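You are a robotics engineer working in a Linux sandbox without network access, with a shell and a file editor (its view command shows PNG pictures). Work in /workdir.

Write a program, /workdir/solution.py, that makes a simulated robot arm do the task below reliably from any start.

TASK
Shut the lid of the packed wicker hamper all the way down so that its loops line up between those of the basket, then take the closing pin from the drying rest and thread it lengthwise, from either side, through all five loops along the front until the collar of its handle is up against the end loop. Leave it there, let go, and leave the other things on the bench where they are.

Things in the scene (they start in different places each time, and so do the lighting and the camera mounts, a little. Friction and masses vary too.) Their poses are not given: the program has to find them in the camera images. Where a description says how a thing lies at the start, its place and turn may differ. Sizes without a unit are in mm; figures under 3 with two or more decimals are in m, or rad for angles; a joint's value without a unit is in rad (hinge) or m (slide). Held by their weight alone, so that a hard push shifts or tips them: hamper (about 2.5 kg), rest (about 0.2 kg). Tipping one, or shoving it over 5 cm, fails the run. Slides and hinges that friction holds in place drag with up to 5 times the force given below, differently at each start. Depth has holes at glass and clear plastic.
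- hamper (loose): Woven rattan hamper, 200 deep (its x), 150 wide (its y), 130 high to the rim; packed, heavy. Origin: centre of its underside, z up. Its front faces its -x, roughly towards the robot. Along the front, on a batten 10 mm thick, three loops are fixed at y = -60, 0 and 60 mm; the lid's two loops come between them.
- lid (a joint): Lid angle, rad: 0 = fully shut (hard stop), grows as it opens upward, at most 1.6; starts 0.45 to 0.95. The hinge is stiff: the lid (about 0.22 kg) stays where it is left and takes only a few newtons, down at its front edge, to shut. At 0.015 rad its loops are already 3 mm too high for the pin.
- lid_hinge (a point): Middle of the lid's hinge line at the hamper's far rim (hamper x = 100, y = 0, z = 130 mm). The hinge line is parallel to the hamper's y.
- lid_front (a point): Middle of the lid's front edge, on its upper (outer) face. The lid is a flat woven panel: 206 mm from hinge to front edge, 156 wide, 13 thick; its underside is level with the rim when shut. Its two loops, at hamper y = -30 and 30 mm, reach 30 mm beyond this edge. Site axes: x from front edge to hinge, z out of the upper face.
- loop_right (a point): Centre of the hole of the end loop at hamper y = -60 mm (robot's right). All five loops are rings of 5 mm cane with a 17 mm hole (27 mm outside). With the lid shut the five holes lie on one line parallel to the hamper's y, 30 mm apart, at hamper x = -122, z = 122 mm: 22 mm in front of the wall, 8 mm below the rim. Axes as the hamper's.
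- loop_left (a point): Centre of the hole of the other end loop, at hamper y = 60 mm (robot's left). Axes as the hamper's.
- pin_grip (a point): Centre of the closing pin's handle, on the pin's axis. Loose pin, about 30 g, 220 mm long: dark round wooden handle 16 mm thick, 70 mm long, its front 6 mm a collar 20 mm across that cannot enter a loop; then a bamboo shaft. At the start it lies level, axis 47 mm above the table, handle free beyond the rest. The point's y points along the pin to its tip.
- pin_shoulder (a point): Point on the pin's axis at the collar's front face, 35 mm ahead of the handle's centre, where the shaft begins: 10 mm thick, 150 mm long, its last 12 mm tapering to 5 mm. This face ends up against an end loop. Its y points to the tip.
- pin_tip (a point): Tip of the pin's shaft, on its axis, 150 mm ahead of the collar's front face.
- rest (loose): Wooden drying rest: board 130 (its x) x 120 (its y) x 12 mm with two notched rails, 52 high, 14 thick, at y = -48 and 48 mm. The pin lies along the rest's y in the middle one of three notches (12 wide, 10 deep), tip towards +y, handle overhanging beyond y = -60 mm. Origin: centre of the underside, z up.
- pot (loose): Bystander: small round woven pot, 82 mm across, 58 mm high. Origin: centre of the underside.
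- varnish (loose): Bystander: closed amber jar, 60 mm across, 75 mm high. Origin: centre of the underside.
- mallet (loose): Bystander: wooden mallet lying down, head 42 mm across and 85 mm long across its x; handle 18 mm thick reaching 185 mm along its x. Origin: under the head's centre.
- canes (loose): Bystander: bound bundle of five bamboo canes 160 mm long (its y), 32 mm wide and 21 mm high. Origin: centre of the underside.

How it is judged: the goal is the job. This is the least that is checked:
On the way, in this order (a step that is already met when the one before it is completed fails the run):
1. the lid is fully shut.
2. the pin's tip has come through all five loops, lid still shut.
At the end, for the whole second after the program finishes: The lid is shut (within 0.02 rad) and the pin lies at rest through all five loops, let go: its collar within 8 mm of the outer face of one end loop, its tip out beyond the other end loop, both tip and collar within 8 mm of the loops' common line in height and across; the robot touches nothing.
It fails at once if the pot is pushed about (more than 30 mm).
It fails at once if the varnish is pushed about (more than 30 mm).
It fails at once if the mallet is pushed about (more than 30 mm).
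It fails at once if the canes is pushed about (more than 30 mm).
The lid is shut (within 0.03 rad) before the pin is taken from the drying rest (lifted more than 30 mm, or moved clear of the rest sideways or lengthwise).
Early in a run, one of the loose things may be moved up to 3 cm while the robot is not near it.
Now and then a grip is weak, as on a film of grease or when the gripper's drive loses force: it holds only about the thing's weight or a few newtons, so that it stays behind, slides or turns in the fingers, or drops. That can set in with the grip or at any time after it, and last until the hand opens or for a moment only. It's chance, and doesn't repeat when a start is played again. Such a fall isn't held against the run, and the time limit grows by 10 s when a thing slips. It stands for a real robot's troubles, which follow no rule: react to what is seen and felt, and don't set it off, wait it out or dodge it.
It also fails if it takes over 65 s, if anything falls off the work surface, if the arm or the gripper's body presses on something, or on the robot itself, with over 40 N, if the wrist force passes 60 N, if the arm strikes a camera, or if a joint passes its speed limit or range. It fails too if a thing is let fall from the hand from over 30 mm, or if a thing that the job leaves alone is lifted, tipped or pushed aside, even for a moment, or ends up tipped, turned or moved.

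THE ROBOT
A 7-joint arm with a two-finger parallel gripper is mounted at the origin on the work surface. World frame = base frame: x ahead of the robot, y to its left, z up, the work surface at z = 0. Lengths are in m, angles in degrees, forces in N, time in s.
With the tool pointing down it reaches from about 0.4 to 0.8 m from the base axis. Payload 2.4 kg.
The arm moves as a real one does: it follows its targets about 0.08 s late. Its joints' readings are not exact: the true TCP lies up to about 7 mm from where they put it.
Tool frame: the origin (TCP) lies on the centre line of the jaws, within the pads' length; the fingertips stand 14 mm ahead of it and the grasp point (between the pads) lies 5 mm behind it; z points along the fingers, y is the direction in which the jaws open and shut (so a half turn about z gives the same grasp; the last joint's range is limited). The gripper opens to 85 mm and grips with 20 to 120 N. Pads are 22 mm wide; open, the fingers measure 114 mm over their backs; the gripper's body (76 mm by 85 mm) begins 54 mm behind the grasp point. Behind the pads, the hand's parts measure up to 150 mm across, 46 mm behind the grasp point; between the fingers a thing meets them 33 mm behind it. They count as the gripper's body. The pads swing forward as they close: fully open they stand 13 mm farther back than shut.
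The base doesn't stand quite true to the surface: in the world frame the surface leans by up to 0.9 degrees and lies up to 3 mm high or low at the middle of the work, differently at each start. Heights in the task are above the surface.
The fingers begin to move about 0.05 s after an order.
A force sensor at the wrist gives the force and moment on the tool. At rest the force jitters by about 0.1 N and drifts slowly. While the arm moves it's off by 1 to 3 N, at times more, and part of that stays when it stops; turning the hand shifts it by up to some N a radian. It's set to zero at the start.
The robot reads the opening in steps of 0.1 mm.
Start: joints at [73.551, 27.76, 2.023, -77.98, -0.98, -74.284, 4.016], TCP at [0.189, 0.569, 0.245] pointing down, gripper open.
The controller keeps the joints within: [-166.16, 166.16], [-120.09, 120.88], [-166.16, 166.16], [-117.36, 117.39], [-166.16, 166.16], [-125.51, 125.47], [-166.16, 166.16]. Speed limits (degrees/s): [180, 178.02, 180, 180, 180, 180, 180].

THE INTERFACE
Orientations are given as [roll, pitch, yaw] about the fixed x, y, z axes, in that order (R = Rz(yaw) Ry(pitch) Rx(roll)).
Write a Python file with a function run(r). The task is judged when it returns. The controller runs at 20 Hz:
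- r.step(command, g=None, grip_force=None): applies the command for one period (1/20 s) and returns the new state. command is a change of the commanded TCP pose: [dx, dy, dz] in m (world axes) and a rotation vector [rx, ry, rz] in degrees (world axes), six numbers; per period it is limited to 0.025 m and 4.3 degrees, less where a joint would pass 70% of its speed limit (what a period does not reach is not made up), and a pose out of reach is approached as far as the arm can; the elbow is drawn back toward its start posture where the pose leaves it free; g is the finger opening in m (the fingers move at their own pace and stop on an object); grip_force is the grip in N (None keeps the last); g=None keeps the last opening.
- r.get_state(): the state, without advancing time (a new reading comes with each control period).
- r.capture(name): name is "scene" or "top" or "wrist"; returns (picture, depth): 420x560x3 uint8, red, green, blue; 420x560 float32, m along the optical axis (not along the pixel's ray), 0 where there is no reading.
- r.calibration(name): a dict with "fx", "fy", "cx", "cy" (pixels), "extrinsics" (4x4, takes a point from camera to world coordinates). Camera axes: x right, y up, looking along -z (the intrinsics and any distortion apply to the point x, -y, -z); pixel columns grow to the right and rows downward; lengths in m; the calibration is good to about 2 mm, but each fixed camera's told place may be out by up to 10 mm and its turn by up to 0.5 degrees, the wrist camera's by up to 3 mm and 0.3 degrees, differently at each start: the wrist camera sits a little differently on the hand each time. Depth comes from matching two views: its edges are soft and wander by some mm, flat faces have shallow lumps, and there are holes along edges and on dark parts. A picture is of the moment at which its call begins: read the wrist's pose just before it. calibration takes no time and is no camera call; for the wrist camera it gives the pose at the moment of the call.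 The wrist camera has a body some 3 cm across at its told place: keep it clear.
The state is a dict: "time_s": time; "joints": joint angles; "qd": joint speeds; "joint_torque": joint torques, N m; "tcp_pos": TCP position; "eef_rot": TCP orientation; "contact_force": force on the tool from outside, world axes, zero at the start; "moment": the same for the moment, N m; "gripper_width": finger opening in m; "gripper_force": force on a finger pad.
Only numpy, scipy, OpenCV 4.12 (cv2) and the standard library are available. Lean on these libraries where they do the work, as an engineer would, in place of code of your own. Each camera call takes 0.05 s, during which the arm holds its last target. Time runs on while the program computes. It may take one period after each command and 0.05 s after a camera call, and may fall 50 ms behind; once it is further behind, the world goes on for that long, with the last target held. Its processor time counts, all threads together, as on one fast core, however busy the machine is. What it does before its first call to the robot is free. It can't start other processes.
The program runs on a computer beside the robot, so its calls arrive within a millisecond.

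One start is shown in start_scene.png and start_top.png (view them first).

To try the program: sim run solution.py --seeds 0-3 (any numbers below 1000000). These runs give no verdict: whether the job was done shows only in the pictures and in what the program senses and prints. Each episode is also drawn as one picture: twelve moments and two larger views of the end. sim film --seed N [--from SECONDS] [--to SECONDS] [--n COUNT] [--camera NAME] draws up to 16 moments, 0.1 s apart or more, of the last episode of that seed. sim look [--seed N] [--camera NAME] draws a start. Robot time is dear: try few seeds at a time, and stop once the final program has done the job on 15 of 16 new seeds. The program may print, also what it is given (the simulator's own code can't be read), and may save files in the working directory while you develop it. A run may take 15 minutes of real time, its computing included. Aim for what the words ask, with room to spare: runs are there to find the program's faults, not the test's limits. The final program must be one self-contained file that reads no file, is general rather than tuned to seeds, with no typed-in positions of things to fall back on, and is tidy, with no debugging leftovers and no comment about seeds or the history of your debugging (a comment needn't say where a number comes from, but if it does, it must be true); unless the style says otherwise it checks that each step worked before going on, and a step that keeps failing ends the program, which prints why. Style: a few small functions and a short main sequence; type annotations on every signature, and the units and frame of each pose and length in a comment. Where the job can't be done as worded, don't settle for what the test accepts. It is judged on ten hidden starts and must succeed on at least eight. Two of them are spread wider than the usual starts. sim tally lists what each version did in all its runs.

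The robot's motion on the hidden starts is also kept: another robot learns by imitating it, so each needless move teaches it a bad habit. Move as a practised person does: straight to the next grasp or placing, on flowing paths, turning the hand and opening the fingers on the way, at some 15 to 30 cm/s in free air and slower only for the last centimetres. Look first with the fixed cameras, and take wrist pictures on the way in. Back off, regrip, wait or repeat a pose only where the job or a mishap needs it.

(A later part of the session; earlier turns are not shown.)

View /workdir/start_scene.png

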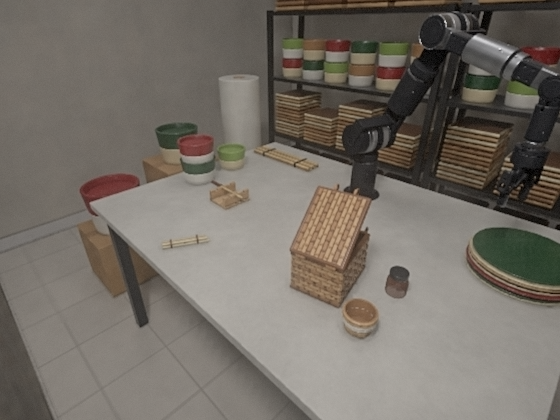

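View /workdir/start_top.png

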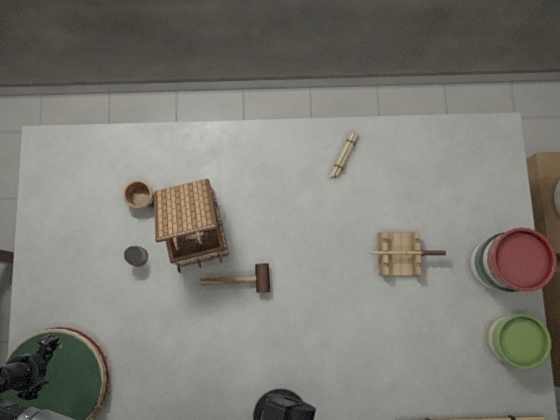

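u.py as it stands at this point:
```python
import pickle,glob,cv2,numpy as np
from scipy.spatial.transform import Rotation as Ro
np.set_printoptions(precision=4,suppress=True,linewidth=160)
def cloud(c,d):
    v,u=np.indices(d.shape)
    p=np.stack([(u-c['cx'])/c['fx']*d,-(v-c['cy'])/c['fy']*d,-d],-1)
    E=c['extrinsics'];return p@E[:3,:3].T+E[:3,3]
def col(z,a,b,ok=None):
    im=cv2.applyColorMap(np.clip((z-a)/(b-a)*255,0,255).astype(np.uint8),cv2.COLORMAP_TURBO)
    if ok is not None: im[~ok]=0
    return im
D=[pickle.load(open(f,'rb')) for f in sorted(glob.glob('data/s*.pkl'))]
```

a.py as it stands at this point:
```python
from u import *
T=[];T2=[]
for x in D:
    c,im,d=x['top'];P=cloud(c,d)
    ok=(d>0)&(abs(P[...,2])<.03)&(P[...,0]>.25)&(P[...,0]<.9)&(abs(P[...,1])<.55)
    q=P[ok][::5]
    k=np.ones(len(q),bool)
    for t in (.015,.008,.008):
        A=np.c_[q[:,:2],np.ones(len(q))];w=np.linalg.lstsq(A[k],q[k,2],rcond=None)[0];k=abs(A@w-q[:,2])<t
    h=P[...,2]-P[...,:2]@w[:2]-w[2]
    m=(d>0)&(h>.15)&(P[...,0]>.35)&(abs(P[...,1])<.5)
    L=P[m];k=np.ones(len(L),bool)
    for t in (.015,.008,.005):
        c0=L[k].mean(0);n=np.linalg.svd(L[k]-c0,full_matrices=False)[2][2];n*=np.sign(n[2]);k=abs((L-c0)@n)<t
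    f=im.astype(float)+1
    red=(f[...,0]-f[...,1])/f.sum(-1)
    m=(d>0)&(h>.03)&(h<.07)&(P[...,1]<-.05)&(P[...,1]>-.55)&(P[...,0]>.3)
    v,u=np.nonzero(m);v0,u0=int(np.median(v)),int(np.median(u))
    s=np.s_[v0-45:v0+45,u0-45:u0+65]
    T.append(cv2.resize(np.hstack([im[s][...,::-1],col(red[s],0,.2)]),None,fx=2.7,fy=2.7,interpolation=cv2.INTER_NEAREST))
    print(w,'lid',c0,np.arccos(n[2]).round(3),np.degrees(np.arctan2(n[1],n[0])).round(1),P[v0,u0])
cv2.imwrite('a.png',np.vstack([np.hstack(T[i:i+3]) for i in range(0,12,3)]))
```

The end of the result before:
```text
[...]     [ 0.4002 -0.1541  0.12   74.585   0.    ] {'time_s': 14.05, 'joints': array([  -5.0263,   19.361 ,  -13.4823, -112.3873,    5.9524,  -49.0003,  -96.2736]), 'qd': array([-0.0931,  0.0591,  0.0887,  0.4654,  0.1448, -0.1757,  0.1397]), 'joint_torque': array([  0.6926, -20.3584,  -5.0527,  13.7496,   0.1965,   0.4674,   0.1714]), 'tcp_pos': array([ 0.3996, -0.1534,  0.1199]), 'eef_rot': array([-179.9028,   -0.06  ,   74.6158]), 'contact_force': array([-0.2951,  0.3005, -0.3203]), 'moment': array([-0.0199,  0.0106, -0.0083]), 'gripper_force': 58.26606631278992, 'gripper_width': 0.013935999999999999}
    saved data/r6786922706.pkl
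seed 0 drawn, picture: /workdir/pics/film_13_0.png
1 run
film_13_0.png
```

```bash
cd /workdir; cat >> u.py <<'E'
import os,sys
def last(k=-1): return sorted(glob.glob('data/r*.pkl'),key=os.path.getmtime)[k]
def load(f=None): return pickle.load(open(f or last(),'rb'))
def grid(ims,n=3):
    ims=list(ims)
    while len(ims)%n: ims.append(ims[0]*0)
    return np.vstack([np.hstack(ims[i:i+n]) for i in range(0,len(ims),n)])
E
cat > a.py <<'E'
from u import *
log,pics=load()
cv2.imwrite('a.png',grid([p[3][...,::-1] for p in pics[1:16]],4))
for s in log:
    if 3.5<s['time_s']<7.8 or 11.8<s['time_s']<14.1: print(round(s['time_s'],2),s['tcp_pos'],s['contact_force'].round(1),s['moment'].round(3),round(s['gripper_width'],4),round(s['gripper_force'],1))
E
python3 a.py
```

View /workdir/a.png

View /workdir/pics/film_13_0.png

```text
3.55 [0.5908 0.1001 0.346 ] [ 0.3 -0.5 -0.7] [ 0.008  0.007 -0.009] 0.0 0.0
3.6 [0.5925 0.0921 0.3337] [-0.6  0.  -1.2] [-0.005 -0.006 -0.001] 0.0 0.0
3.65 [0.594  0.0848 0.3223] [-0.5 -0.4 -1.2] [-0.014 -0.014 -0.023] 0.0 0.0
3.7 [0.5953 0.0787 0.3128] [ 0.  -0.9 -0.8] [-0.037 -0.028 -0.005] 0.0 0.0
3.75 [0.5961 0.0742 0.306 ] [ 0.1 -0.4 -1.6] [-0.035 -0.007 -0.007] 0.0 0.0
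3.85 [0.5972 0.0709 0.3011] [ 2.4 -1.6  3.2] [-0.099 -0.123  0.009] 0.0 0.0
3.9 [0.5924 0.0738 0.294 ] [ 2.7  0.3 -0.2] [ 0.055 -0.166 -0.011] 0.0 0.0
3.95 [0.5818 0.0763 0.286 ] [ 3.1  1.5 -1.5] [ 0.172 -0.953 -0.023] -0.0 2.3
4.0 [0.5759 0.0777 0.2824] [ 2.9 -1.2  0.9] [-0.316 -0.762 -0.003] -0.0 2.3
4.05 [0.5731 0.0787 0.2812] [ 2.2 -1.6  4. ] [-0.307 -0.458 -0.004] -0.0 2.4
4.1 [0.5714 0.0793 0.2799] [ 2.9 -2.5  4.2] [-0.432 -0.503 -0.005] -0.0 2.5
4.15 [0.5692 0.0799 0.2778] [ 2.5 -1.8  4.5] [-0.28  -0.449 -0.017] -0.0 2.5
4.2 [0.5664 0.0807 0.275 ] [ 2.7 -0.8  5. ] [-0.087 -0.441 -0.017] -0.0 2.5
4.25 [0.5635 0.0816 0.2721] [ 2.8 -0.2  4.5] [ 0.048 -0.501 -0.01 ] -0.0 2.5
4.3 [0.5607 0.0824 0.2691] [3.4 0.2 3.8] [ 0.052 -0.636 -0.012] -0.0 2.4
4.35 [0.5581 0.0831 0.2663] [4.  0.6 2.9] [ 0.182 -0.744 -0.016] -0.0 2.4
4.4 [0.5556 0.0838 0.2635] [4.2 1.5 2.8] [ 0.26  -0.9   -0.032] -0.0 2.3
4.45 [0.5532 0.0845 0.2608] [5.1 1.8 2.4] [ 0.293 -0.933 -0.015] -0.0 2.3
4.5 [0.5507 0.085  0.258 ] [4.4 1.6 2.9] [ 0.307 -0.83  -0.017] -0.0 2.3
4.55 [0.5481 0.0854 0.2552] [4.4 1.9 3. ] [ 0.265 -0.771 -0.024] -0.0 2.3
4.6 [0.5458 0.086  0.2522] [4.5 1.4 3. ] [ 0.225 -0.838 -0.036] -0.0 2.3
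4.65 [0.5436 0.0866 0.2493] [4.8 1.  2.7] [ 0.169 -0.877 -0.03 ] -0.0 2.3
4.7 [0.5415 0.0872 0.2463] [4.5 0.5 3. ] [ 0.157 -0.897 -0.011] -0.0 2.3
4.75 [0.5394 0.0877 0.2432] [4.4 0.2 3.2] [ 0.133 -0.871 -0.005] -0.0 2.3
4.8 [0.5374 0.0883 0.2402] [4.4 0.5 2.7] [ 0.121 -0.864 -0.002] -0.0 2.3
4.85 [0.5354 0.0888 0.237 ] [4.7 0.1 2.7] [ 0.094 -0.894 -0.007] -0.0 2.2
4.9 [0.5335 0.0893 0.2339] [4.9 0.2 3. ] [ 0.068 -0.884 -0.007] -0.0 2.2
4.95 [0.5317 0.0898 0.2307] [4.8 0.4 2.9] [ 0.065 -0.887 -0.015] -0.0 2.2
5.0 [0.5299 0.0903 0.2275] [ 5.  -0.1  3. ] [ 0.027 -0.901 -0.01 ] -0.0 2.2
5.05 [0.5282 0.0907 0.2242] [ 4.7 -0.1  2.9] [-0.009 -0.902 -0.017] -0.0 2.2
5.1 [0.5266 0.0912 0.2209] [4.2 0.  2.5] [-0.008 -0.905 -0.008] -0.0 2.2
5.15 [0.5251 0.0916 0.2176] [ 3.9 -0.4  2.5] [-0.04  -0.915 -0.006] -0.0 2.2
5.2 [0.5236 0.092  0.2143] [ 4.8 -0.7  2.6] [-0.042 -0.94  -0.013] -0.0 2.2
5.25 [0.5221 0.0924 0.211 ] [ 4.8 -1.1  3.2] [-0.093 -0.91   0.002] -0.0 2.2
5.3 [0.5208 0.0928 0.2079] [ 5.1 -0.7  2.8] [-0.098 -0.922 -0.019] -0.0 2.1
5.35 [0.5195 0.0931 0.2048] [ 4.8 -0.5  3.8] [-0.127 -0.915 -0.012] -0.0 2.2
5.4 [0.5184 0.0934 0.2015] [ 4.4 -0.2  2.9] [-0.107 -0.916  0.003] -0.0 2.1
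5.45 [0.5172 0.0938 0.198 ] [ 4.6 -0.6  3.6] [-0.108 -0.917 -0.005] -0.0 2.1
5.5 [0.5162 0.0941 0.1944] [ 4.5 -0.8  3.5] [-0.113 -0.919 -0.015] -0.0 2.1
5.55 [0.5151 0.0944 0.1907] [ 4.8 -0.1  4.2] [-0.067 -0.932 -0.   ] -0.0 2.1
5.6 [0.5141 0.0947 0.1869] [ 4.7 -0.2  3.9] [-0.047 -0.894 -0.019] -0.0 2.2
5.65 [0.5131 0.0949 0.1832] [ 3.7 -0.1  4.3] [-0.016 -0.79  -0.025] -0.0 2.1
5.7 [0.5122 0.0952 0.1794] [ 4.5 -0.7  3.9] [-0.098 -0.867 -0.026] -0.0 2.1
5.75 [0.5113 0.0954 0.1758] [ 4.1 -0.5  3.6] [-0.038 -0.78   0.004] -0.0 2.1
5.8 [0.5104 0.0955 0.1734] [ 3.8 -0.2  3.3] [-0.054 -0.722 -0.017] -0.0 2.1
5.85 [0.5101 0.0956 0.1724] [ 3.5 -1.7  3.6] [-0.331 -0.643 -0.016] -0.0 2.1
5.9 [0.5101 0.0957 0.172 ] [ 2.7 -2.8  4.1] [-0.511 -0.507 -0.001] -0.0 2.1
5.95 [0.5101 0.0957 0.1716] [ 2.6 -3.5  4.2] [-0.675 -0.448  0.033] -0.0 2.1
6.0 [0.5099 0.0959 0.171 ] [ 2.4 -3.5  4.2] [-0.729 -0.396  0.011] -0.0 2.1
6.05 [0.5098 0.096  0.1703] [ 1.7 -3.2  4.2] [-0.603 -0.326 -0.004] -0.0 2.1
6.1 [0.5097 0.0962 0.1695] [ 1.7 -3.2  4.2] [-0.648 -0.324 -0.011] -0.0 2.1
6.15 [0.5096 0.0963 0.1688] [ 1.5 -3.4  4.2] [-0.653 -0.292  0.017] -0.0 2.1
6.2 [0.5095 0.0963 0.168 ] [ 1.3 -3.5  4.3] [-0.658 -0.257  0.01 ] -0.0 2.1
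6.25 [0.5094 0.0963 0.1672] [ 1.  -3.5  4.3] [-0.65  -0.212  0.003] -0.0 2.1
6.3 [0.5094 0.0963 0.1665] [ 0.7 -3.3  4.3] [-0.597 -0.188  0.004] -0.0 2.1
6.35 [0.5093 0.0964 0.1657] [ 0.7 -2.9  4.5] [-0.559 -0.143  0.011] -0.0 2.2
6.4 [0.5092 0.0964 0.165 ] [ 0.6 -2.9  4.2] [-0.538 -0.103  0.007] -0.0 2.2
6.45 [0.5092 0.0964 0.1643] [ 0.4 -2.7  4.3] [-0.539 -0.083  0.004] -0.0 2.2
6.5 [0.5091 0.0964 0.1635] [ 0.1 -2.7  4.4] [-0.51  -0.054  0.002] -0.0 2.2
6.55 [0.509  0.0964 0.1628] [ 0.  -2.8  4.4] [-0.482 -0.046  0.002] -0.0 2.2
6.6 [0.509  0.0965 0.1621] [ 0.1 -2.6  4.4] [-0.477 -0.04   0.004] -0.0 2.2
6.65 [0.5089 0.0965 0.1614] [ 0.2 -2.5  4.3] [-0.474 -0.03  -0.008] -0.0 2.2
6.7 [0.5088 0.0965 0.1606] [ 0.3 -2.3  4.6] [-0.445 -0.023  0.013] -0.0 2.2
6.75 [0.5088 0.0965 0.1599] [ 0.  -2.2  4.6] [-0.442 -0.005  0.003] -0.0 2.2
6.8 [0.5088 0.0965 0.1592] [-1.2 -2.1 11.6] [-0.38   0.214  0.018] -0.0 6.1
6.85 [0.5088 0.0965 0.1592] [-3.  -1.8 16.9] [-0.314  0.568  0.008] -0.0 8.3
6.9 [0.5088 0.0965 0.1591] [-4.6 -2.  21.2] [-0.335  0.844 -0.003] -0.0 10.5
6.95 [0.5088 0.0965 0.159 ] [-6.1 -1.7 27.4] [-0.316  1.12   0.009] -0.0 13.6
7.0 [0.5088 0.0965 0.1589] [-7.3 -1.5 31.8] [-0.287  1.343  0.001] -0.0 15.9
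7.05 [0.5088 0.0965 0.1589] [-7.8 -1.8 32.9] [-0.311  1.474  0.004] -0.0 16.4
7.1 [0.5088 0.0965 0.1589] [-8.3 -1.7 33.4] [-0.324  1.543  0.002] -0.0 16.7
7.15 [0.5088 0.0965 0.1589] [-8.9 -1.9 33.9] [-0.344  1.67   0.007] -0.0 17.0
7.2 [0.5089 0.0965 0.1589] [-9.4 -1.8 34.5] [-0.343  1.771  0.   ] -0.0 17.3
7.25 [0.5089 0.0965 0.1589] [-9.8 -1.9 35.4] [-0.347  1.82   0.009] -0.0 17.7
7.35 [0.5089 0.0965 0.1589] [-9.7 -1.7 35.9] [-0.351  1.875  0.015] -0.0 17.9
7.4 [0.5088 0.0965 0.159 ] [-4.9 -2.  21.8] [-0.373  0.923  0.017] -0.0 10.9
7.45 [0.5085 0.0966 0.1595] [ 0.3  0.3 -0.5] [ 0.    -0.034  0.011] -0.0 0.0
7.5 [0.5069 0.0968 0.1614] [-0.4  0.1 -0.8] [0.007 0.016 0.   ] -0.0 0.0
7.55 [0.5062 0.0971 0.1654] [-0.1  0.3 -0.5] [0.018 0.012 0.006] 0.0 0.0
7.6 [0.507  0.0973 0.1703] [-0.2  0.3  0.1] [ 0.018 -0.007 -0.01 ] 0.0 0.0
7.7 [0.5087 0.0973 0.1757] [ 0.2  0.3 -0.1] [ 0.018 -0.04  -0.005] 0.0 0.0
7.75 [0.5073 0.0967 0.1766] [ 1.5  1.2 -0.1] [ 0.062 -0.12  -0.002] 0.0059 0.0
11.85 [ 0.5869 -0.2379  0.0461] [-1.3 -0.3 -0.1] [-0.     0.046 -0.005] 0.0192 0.0
11.9 [ 0.5869 -0.238   0.0461] [-0.5 -0.4  0.5] [ 0.023 -0.004 -0.02 ] 0.0139 58.3
11.95 [ 0.5869 -0.238   0.0461] [-1.  -0.4  0.6] [-0.014  0.036 -0.026] 0.0139 58.1
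12.0 [ 0.587  -0.238   0.0461] [-1.1 -0.3  0.8] [0.006 0.068 0.001] 0.0139 58.1
12.05 [ 0.587 -0.238  0.046] [-1.4 -0.1  0.8] [ 0.047  0.085 -0.   ] 0.0139 58.1
12.1 [ 0.587 -0.238  0.046] [-1.4 -0.2  0.7] [0.043 0.098 0.017] 0.0139 58.1
12.15 [ 0.587 -0.238  0.046] [-1.3 -0.1  0.8] [0.05  0.094 0.014] 0.0139 58.1
12.2 [ 0.587 -0.238  0.046] [-1.3 -0.1  0.9] [ 0.048  0.094 -0.004] 0.0139 58.1
12.25 [ 0.5871 -0.238   0.046 ] [-1.3 -0.1  0.9] [0.04  0.105 0.015] 0.0139 58.1
12.35 [ 0.5871 -0.238   0.046 ] [-1.3 -0.2  0.6] [0.037 0.104 0.018] 0.0139 58.1
12.4 [ 0.5866 -0.2378  0.0469] [-0.7 -0.  -2.3] [-0.024 -0.101 -0.066] 0.0139 58.1
12.45 [ 0.5846 -0.2371  0.0512] [-2.2  0.2 -2.3] [-0.006 -0.003 -0.033] 0.0139 58.1
12.5 [ 0.5835 -0.2367  0.0609] [-2.   0.8 -2.6] [-0.007  0.062 -0.005] 0.0139 58.2
12.55 [ 0.5837 -0.2369  0.0752] [-1.7  0.8 -0.7] [-0.044  0.028 -0.014] 0.0139 58.3
12.6 [ 0.5847 -0.2374  0.0916] [-1.   0.7  0.4] [-0.031  0.033  0.009] 0.0139 58.3
12.65 [ 0.5859 -0.2379  0.1072] [-1.2 -0.   1.4] [-0.018  0.009 -0.014] 0.0139 58.3
12.7 [ 0.5871 -0.2383  0.1194] [-1.4 -1.1  1.9] [-0.026  0.033 -0.026] 0.0139 58.3
12.8 [ 0.5878 -0.2384  0.1278] [-1.4  0.1  0.4] [-0.015  0.042  0.014] 0.0139 58.2
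12.85 [ 0.5869 -0.2381  0.1271] [-0.6 -0.8  0.9] [-0.068 -0.059 -0.013] 0.0139 58.3
12.9 [ 0.5843 -0.2367  0.1252] [-0.4 -0.6 -0.5] [-0.058 -0.034 -0.003] 0.0139 58.3
12.95 [ 0.5797 -0.2344  0.1234] [-0.3 -0.9 -0.2] [-0.051 -0.045 -0.015] 0.0139 58.3
13.0 [ 0.573  -0.2316  0.1222] [-0.2 -1.2 -0.5] [-0.051 -0.033 -0.01 ] 0.0139 58.3
13.05 [ 0.5647 -0.2282  0.1218] [-0.4 -1.  -0.2] [-0.056 -0.023 -0.007] 0.0139 58.3
13.1 [ 0.555  -0.224   0.1217] [-0.1  0.3 -0.7] [-0.048 -0.007  0.007] 0.0139 58.3
13.15 [ 0.5439 -0.219   0.1217] [ 0.2 -0.8 -0.5] [-0.059 -0.021  0.003] 0.0139 58.3
13.2 [ 0.5317 -0.2136  0.1216] [-0.7 -0.2  0.2] [-0.042 -0.014  0.005] 0.0139 58.3
13.25 [ 0.5186 -0.2076  0.1215] [-0.3  0.2 -0.3] [-0.027 -0.01  -0.007] 0.0139 58.3
13.3 [ 0.5049 -0.2015  0.1213] [ 0.5 -0.1 -1. ] [-0.021  0.01   0.009] 0.0139 58.4
13.35 [ 0.491  -0.1952  0.1211] [ 0.4 -0.1 -0.1] [-0.01   0.018 -0.003] 0.0139 58.4
13.4 [ 0.477  -0.1889  0.1209] [-0.1  0.1 -0.6] [-0.025  0.03   0.016] 0.0139 58.4
13.45 [ 0.4634 -0.1827  0.1207] [-0.7  1.1  0.9] [-0.019  0.028 -0.004] 0.0139 58.4
13.5 [ 0.4505 -0.1769  0.1205] [-1.2  0.7 -0.6] [0.009 0.028 0.001] 0.0139 58.3
13.55 [ 0.4385 -0.1714  0.1203] [-1.1  1.  -0.2] [ 0.013  0.036 -0.006] 0.0139 58.3
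13.6 [ 0.4277 -0.1665  0.1201] [-0.9  0.7 -1.3] [0.022 0.056 0.009] 0.0139 58.3
13.65 [ 0.4183 -0.1623  0.1199] [-1.3  0.4 -0.6] [-0.008  0.054  0.009] 0.0139 58.3
13.7 [ 0.4106 -0.1588  0.1198] [-0.8  0.3 -0.5] [0.009 0.054 0.01 ] 0.0139 58.3
13.75 [ 0.4048 -0.1561  0.1197] [-1.   0.8 -0.2] [0.018 0.05  0.007] 0.0139 58.3
13.8 [ 0.4009 -0.1543  0.1197] [-1.3 -0.1  0.1] [0.019 0.054 0.007] 0.0139 58.3
13.85 [ 0.3992 -0.1535  0.1197] [-0.9  0.5 -0.2] [0.003 0.065 0.003] 0.0139 58.3
13.9 [ 0.3993 -0.1534  0.1198] [ 0.2 -0.   0. ] [-0.016 -0.03  -0.001] 0.0139 58.3
13.95 [ 0.3995 -0.1535  0.1198] [-0.3  0.1 -0.2] [-0.027  0.019  0.01 ] 0.0139 58.3
14.0 [ 0.3995 -0.1534  0.1198] [-0.1  0.2 -0.2] [-0.01   0.002 -0.006] 0.0139 58.3
14.05 [ 0.3996 -0.1534  0.1199] [-0.3  0.3 -0.3] [-0.02   0.011 -0.008] 0.0139 58.3
```

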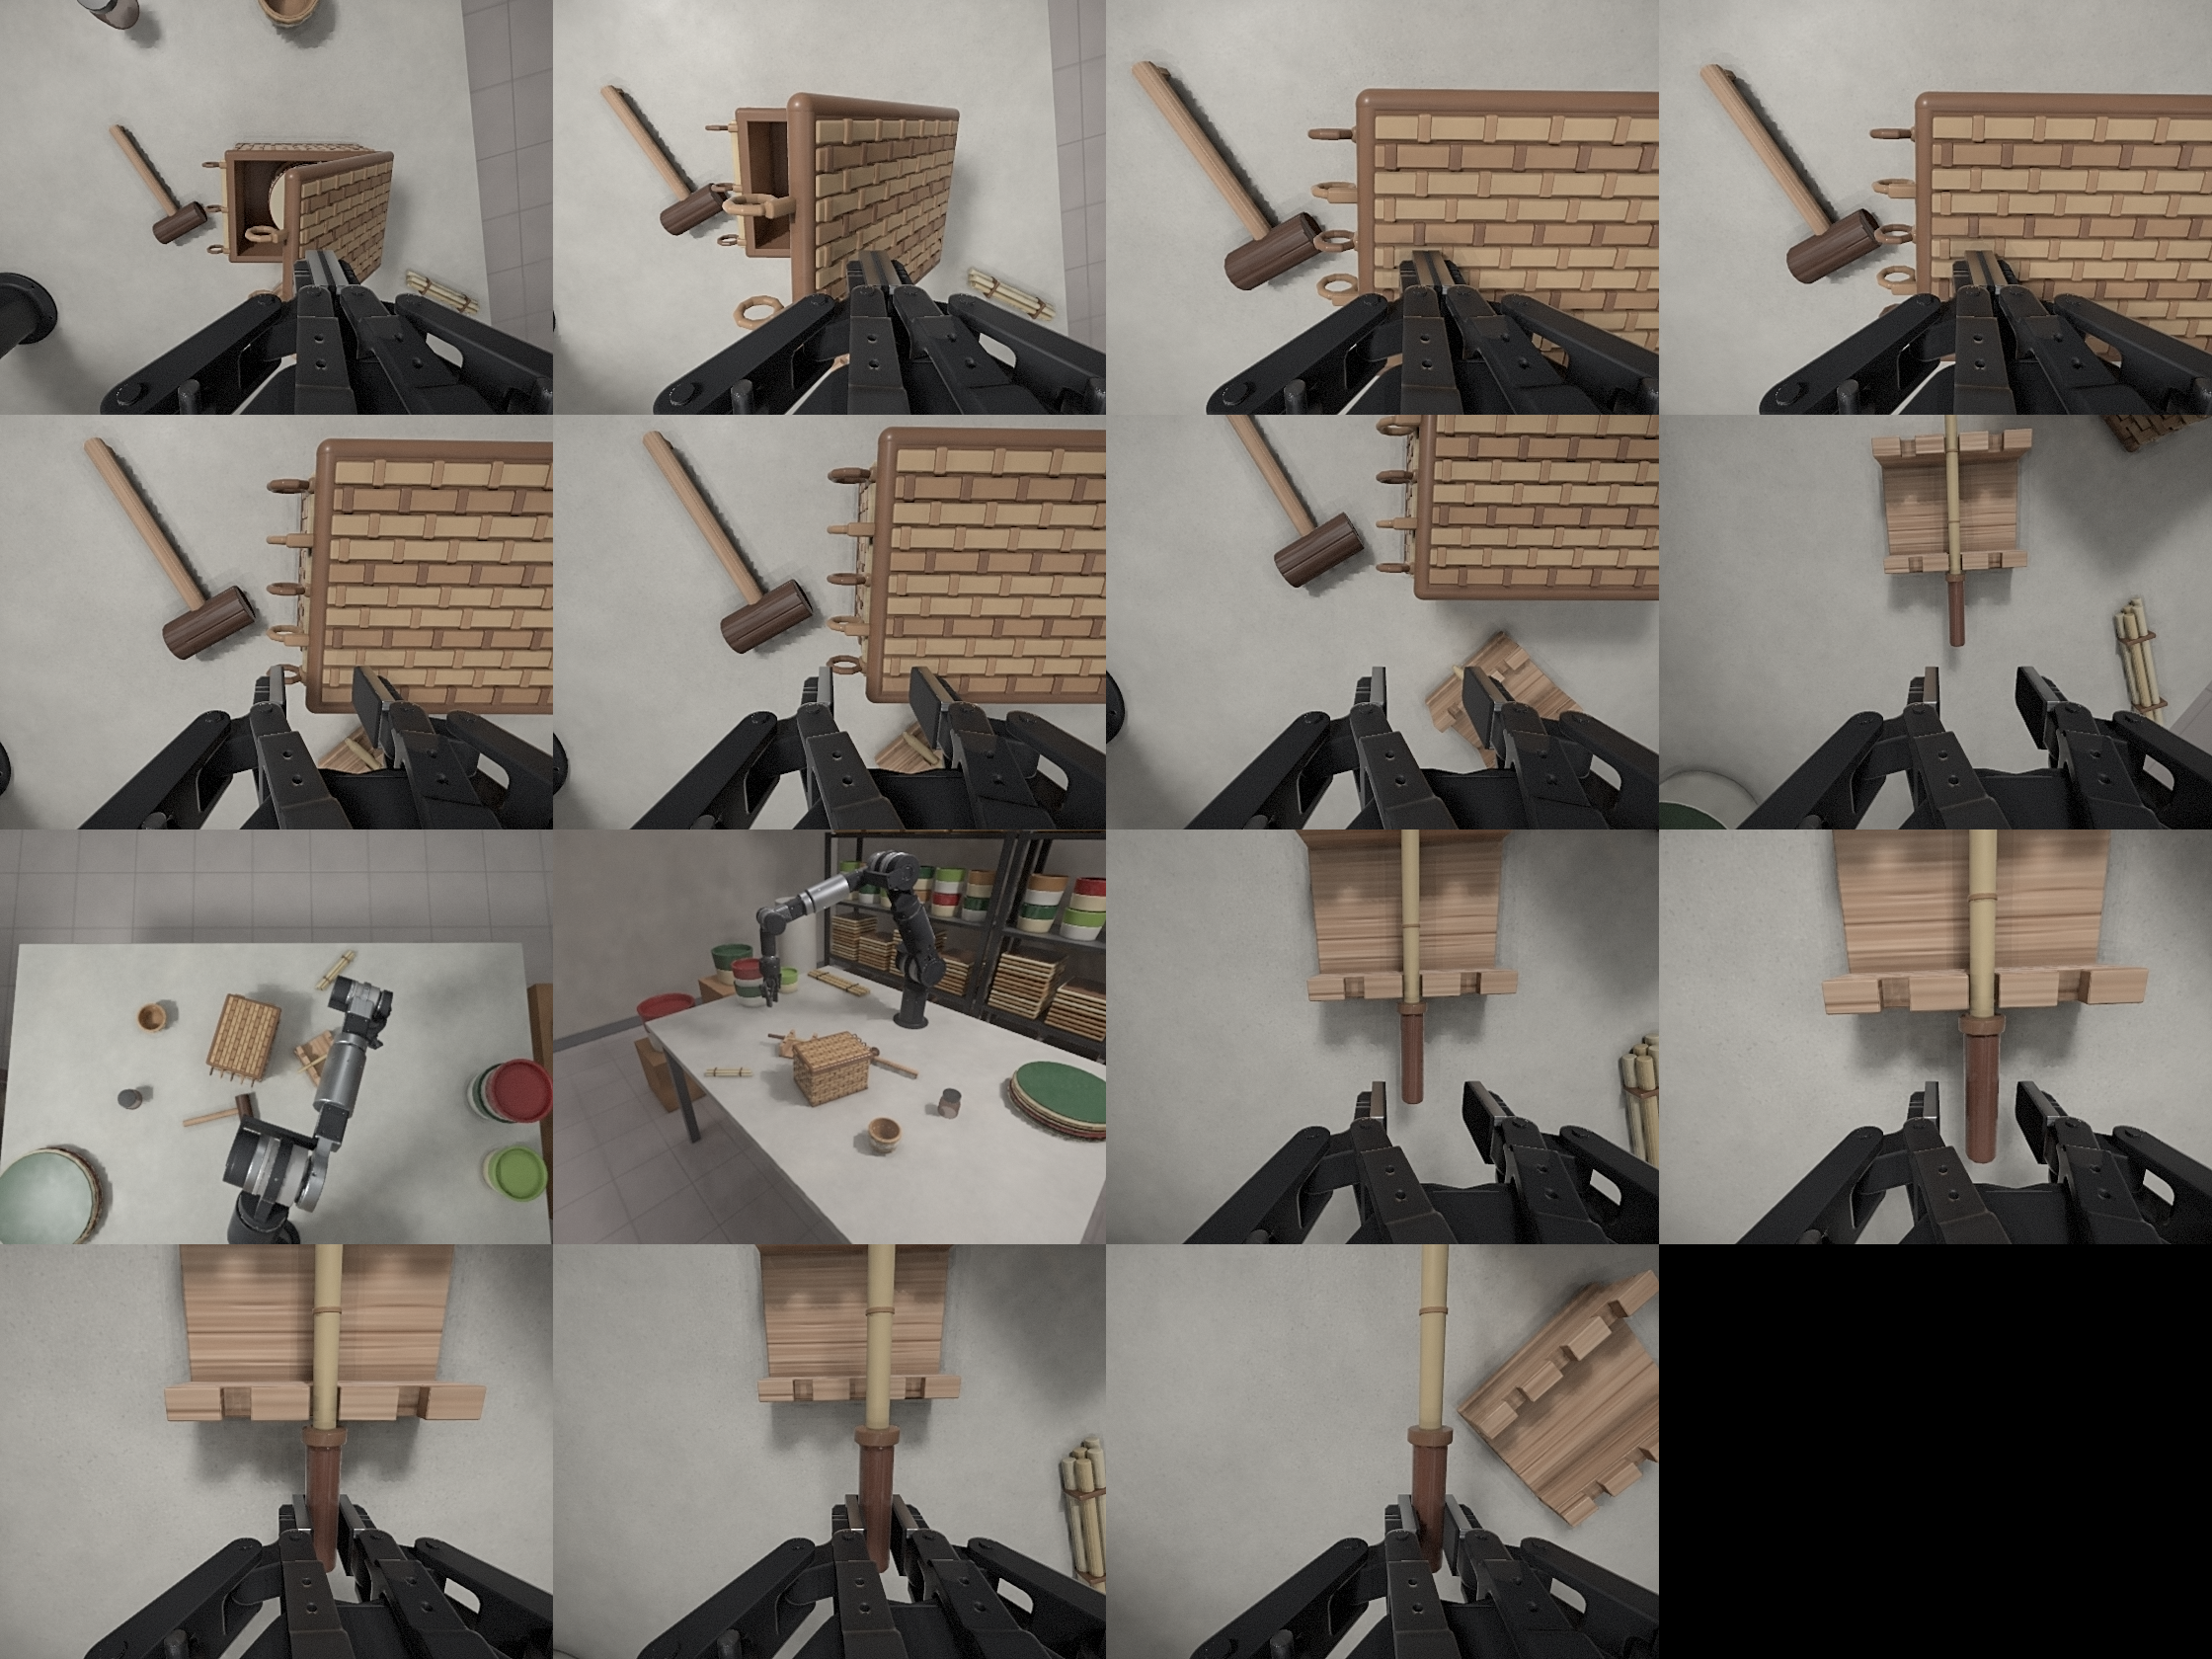

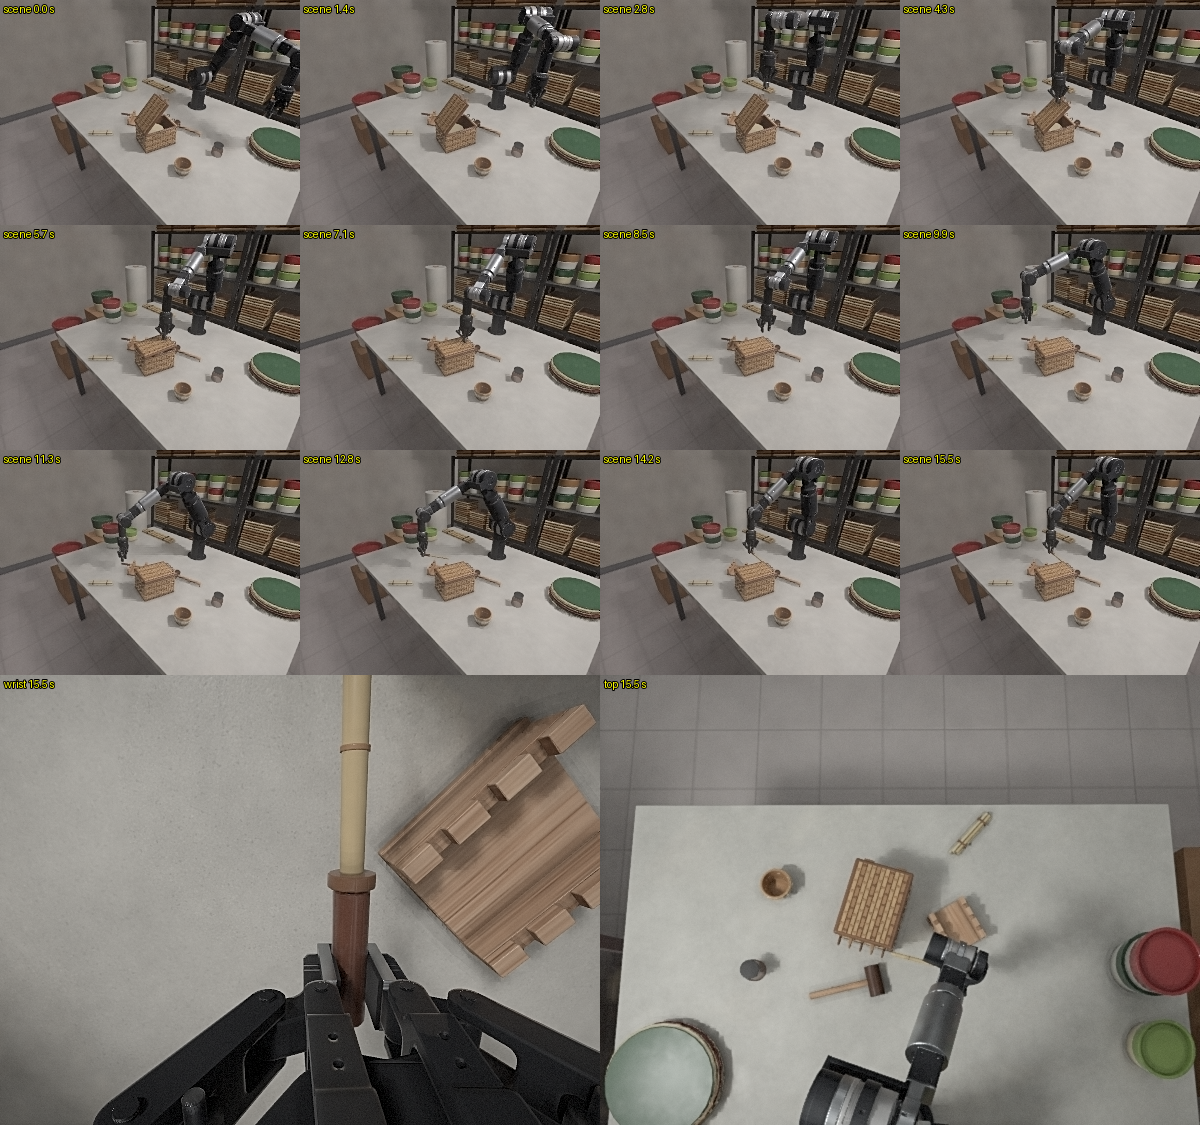

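```bash
cd /workdir; cat > a.py <<'E'
from u import *
log,pics=load()
o=[]
for i,lo,hi,s in ((4,.10,.15,np.s_[70:330,170:370]),(6,.10,.15,np.s_[30:290,230:430]),(11,.02,.065,np.s_[40:300,220:420]),(15,.105,.135,np.s_[20:280,220:420])):
    n,st,c,im,d=pics[i];P=cloud(c,d)
    o+=[cv2.resize(x[s],None,fx=2.5,fy=2.5,interpolation=cv2.INTER_NEAREST) for x in (im[...,::-1],col(P[...,2],lo,hi,d>0))]
cv2.imwrite('a.png',grid(o,4))
n,st,c,im,d=pics[15];P=cloud(c,d);R=Ro.from_euler('xyz',st['eef_rot'],degrees=True).as_matrix();Q=(P-st['tcp_pos'])@R*1000
for v in (10,50,100,150,200,230): print(v,Q[v,312:350,2].round(1))
from scipy.optimize import least_squares
q=np.radians([s['joints'] for s in log[::4]]);p=np.array([s['tcp_pos'] for s in log[::4]])
def fk(q,L,sg):
    R=np.eye(3)[None];x=np.zeros((len(q),3))
    for i,a in enumerate('zyzyzyz'):
        R=R@Ro.from_euler(a,sg[i]*q[:,i:i+1]).as_matrix()
        if i%2==0: x=x+R@np.array([L[4+i//2],0,L[i//2]])
    return x,R
import itertools
res=[]
for a,b,c in itertools.product((1,-1),repeat=3):
    sg=[1,1,a,-1,b,-1,c]
    r=least_squares(lambda L:(fk(q,L,sg)[0]-p).ravel(),[.3,.4,.4,.3,0,0,0,0]);print(sg,r.x,np.abs(r.fun).max())
E
python3 a.py
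```

View /workdir/a.png

```text
10 [ 119.2  119.2  119.9  120.9  118.8  118.2   91.3   29.4    4.3   -1.3   -2.7   -3.9   -3.4   -3.7   -3.8   -5.5   -3.7   -5.4   -5.    -5.6   -5.8   -6.2
   -6.    -5.7   -5.2   -4.5   -5.3   -5.3   -4.9   -5.6   -5.3   -4.    -4.9   -4.1    2.2 -127.8  105.   118.2]
50 [ 119.7  118.8  119.8  119.9  118.4  102.9 -127.8    2.7   -2.2   -3.4   -4.6   -4.5   -4.2   -5.4   -3.7   -5.6   -5.1   -4.3   -5.8   -5.6   -4.3   -6.
   -5.5   -5.9   -5.6   -4.8   -3.9   -4.7   -4.4   -5.2   -4.6 -127.8    7.7 -127.8  117.8  119.3  120.5  119.1]
100 [ 120.5  120.1  119.8  118.5  105.5 -127.8   10.    -1.8   -2.3   -2.9   -3.    -4.7   -5.8   -4.6   -4.1   -5.4   -5.6   -4.7   -4.6   -4.2   -4.5   -4.3
   -4.9   -4.7   -4.6   -4.1   -4.6   -4.7   -4.3   -2.    13.    89.1  119.   118.8  118.5  119.8  119.5  120.2]
150 [ 120.3  119.8  120.1  118.  -127.8 -127.8    2.6   -2.4   -2.6   -2.8   -2.6   -4.7   -4.8   -6.3   -4.8   -4.7   -4.1   -4.6   -4.2   -5.7   -4.4   -5.6
   -6.    -5.6   -4.2   -4.2   -3.3    0.5   22.7   90.1  118.8  120.1  120.3  120.5  119.4  120.8  121.1  120.5]
200 [  -6.5   -6.7   -6.6   -6.8   -6.4   -8.6   -8.2   -9.6   -7.7   -9.8   -7.9   -9.6   -8.8   -8.9   -9.4   -9.3   -8.8   -9.    -8.5   -9.1   -9.1  -10.8
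  -10.6   -9.4   -9.3   -9.1   -8.6   -7.8   -9.4   -9.2   -9.2   -8.8   -8.2   -7.5   -5.6   -1.9    7.9 -127.8]
230 [ -3.3  -3.5  -4.4  -5.4  -5.   -5.8  -5.4  -7.4  -6.7  -6.4  -7.2  -6.5  -6.8  -7.5  -7.6  -7.1  -7.7  -8.5  -6.8  -8.2  -7.4  -7.8  -7.   -7.7  -7.2  -6.7
  -7.1  -5.8  -6.   -5.4  -5.2  -3.5   7.2  60.2 111.1 120.8 120.4 121.4]
[1, 1, 1, -1, 1, -1, 1] [ 0.8145  0.3955  0.4223  0.7541 -0.0182  0.0402  0.0321  0.032 ] 0.044836179967373796
[1, 1, 1, -1, 1, -1, -1] [-0.9331  0.5512  0.4001 -0.7557 -0.0273 -0.0417 -0.0292 -0.0356] 0.03157707631103557
[1, 1, 1, -1, -1, -1, 1] [ 0.0726  0.4042  0.4225  0.0256 -0.0076  0.0239  0.0348  0.0283] 0.04514558168588703
[1, 1, 1, -1, -1, -1, -1] [-0.0475  0.5446  0.398   0.1292 -0.0092 -0.0552 -0.0259 -0.0324] 0.03195895292783982
[1, 1, -1, -1, 1, -1, 1] [-1.1151  0.4465  0.4212 -1.1434 -0.0064  0.0048  0.06    0.032 ] 0.05256700364100109
[1, 1, -1, -1, 1, -1, -1] [-1.1189  0.6204  0.391  -0.8713 -0.0129 -0.0887 -0.0166 -0.0429] 0.03696383691528509
[1, 1, -1, -1, -1, -1, 1] [ 3.6407  0.3528  0.3912  3.5231  0.1519 -0.0636  0.1152  0.0757] 0.0881320037187752
[1, 1, -1, -1, -1, -1, -1] [-1.3213  0.7196  0.3512 -0.8921  0.0953 -0.2311 -0.0314 -0.0835] 0.06436357406663326
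```

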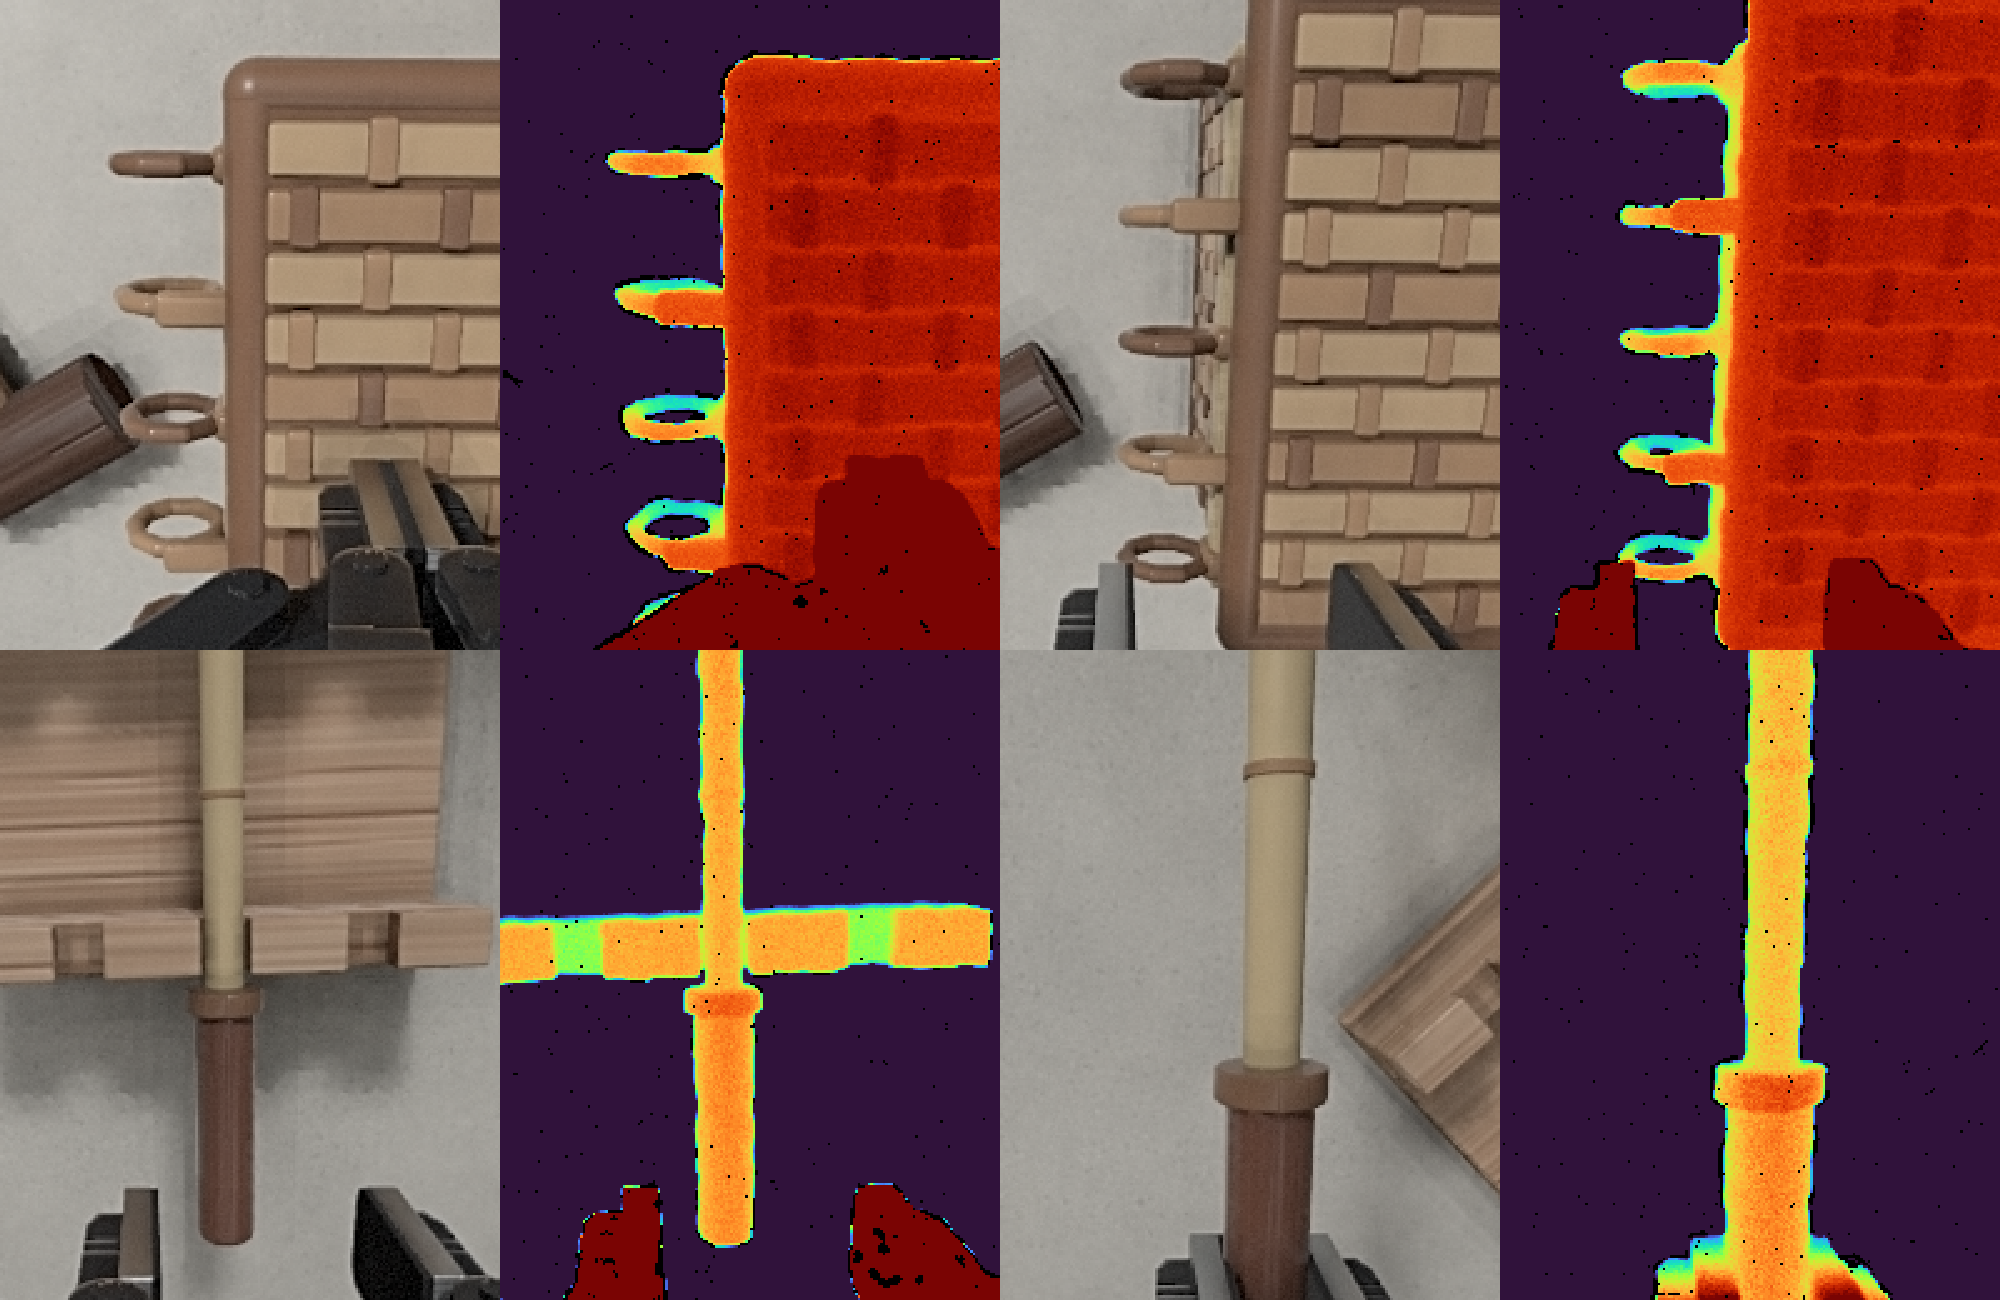

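```bash
cd /workdir; cat > a.py <<'E'
from u import *
import itertools
log,pics=load()
q=np.radians([s['joints'] for s in log]);p=np.array([s['tcp_pos'] for s in log]);RR=Ro.from_euler('xyz',[s['eef_rot'] for s in log],degrees=True)
def Rs(q,sg):
    R=np.eye(3)[None];o=[]
    for i,a in enumerate('zyzyzyz'):
        R=R@Ro.from_euler(a,sg[i]*q[:,i:i+1]).as_matrix();o.append(R)
    return o
b=[]
for sg in itertools.product((1,-1),repeat=7):
    d=Ro.from_matrix(Rs(q,sg)[-1]).inv()*RR
    b.append(((d*d.mean().inv()).magnitude().max(),sg,d.mean().as_euler('xyz',degrees=True)))
b.sort(key=lambda x:x[0]);print(b[:3])
o=Rs(q,b[0][1])
cols=[np.tile([0,0,1.],(len(q),1)),o[1][:,:,2],o[3][:,:,2],o[5][:,:,2],o[0][:,:,0],o[2][:,:,0],o[3][:,:,0],o[4][:,:,0],o[5][:,:,0],o[1][:,:,1],o[3][:,:,1]]
A=np.stack([c.ravel() for c in cols],1);w=np.linalg.lstsq(A,p.ravel(),rcond=1e-5)[0];print(w,abs(A@w-p.ravel()).max())
print(np.degrees(q[::15]).round(0))
E
python3 a.py
```

```text
[(np.float64(1.470409885240702e-15), (1, 1, 1, -1, 1, -1, 1), array([ -0.    ,   0.    , 179.9651])), (np.float64(0.024253671557557793), (1, -1, 1, 1, 1, 1, 1), array([ -0.0024,   0.1318, 179.9651])), (np.float64(0.16830585574403795), (1, 1, 1, -1, -1, -1, 1), array([   1.1261,    2.3739, -178.9672]))]
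[ 0.3166  0.4403  0.4072  0.3521  0.0018 -0.0069  0.0052 -0.0038 -0.0037  0.0759 -0.1102] 0.0018724446836015513
[[  74.   28.    2.  -78.   -1.  -74.    4.]
 [  68.   23.   -0.  -82.    0.  -74.   -4.]
 [  52.   17.   -6.  -84.    2.  -79.  -26.]
 [  31.   21.   -8.  -72.    3.  -87.  -51.]
 [  18.   26.   -5.  -60.    2.  -94.  -60.]
 [  14.   26.   -5.  -75.    2.  -79.  -65.]
 [  16.   23.   -5.  -86.    2.  -71.  -63.]
 [  18.   22.   -5.  -94.    2.  -64.  -62.]
 [  18.   23.   -4.  -97.    2.  -60.  -62.]
 [  18.   24.   -4.  -98.    2.  -58.  -62.]
 [  17.   21.   -4.  -98.    2.  -60.  -62.]
 [  13.   13.   -8. -104.    2.  -63.  -70.]
 [  -2.   20.   -7.  -95.    3.  -65. -103.]
 [ -19.   34.    1.  -76.   -0.  -71. -137.]
 [ -19.   38.    1.  -81.   -1.  -60. -137.]
 [ -20.   43.    1.  -83.   -1.  -54. -137.]
 [ -20.   38.    2.  -80.   -1.  -62. -137.]
 [  -9.   23.  -10. -106.    5.  -51. -106.]]
```

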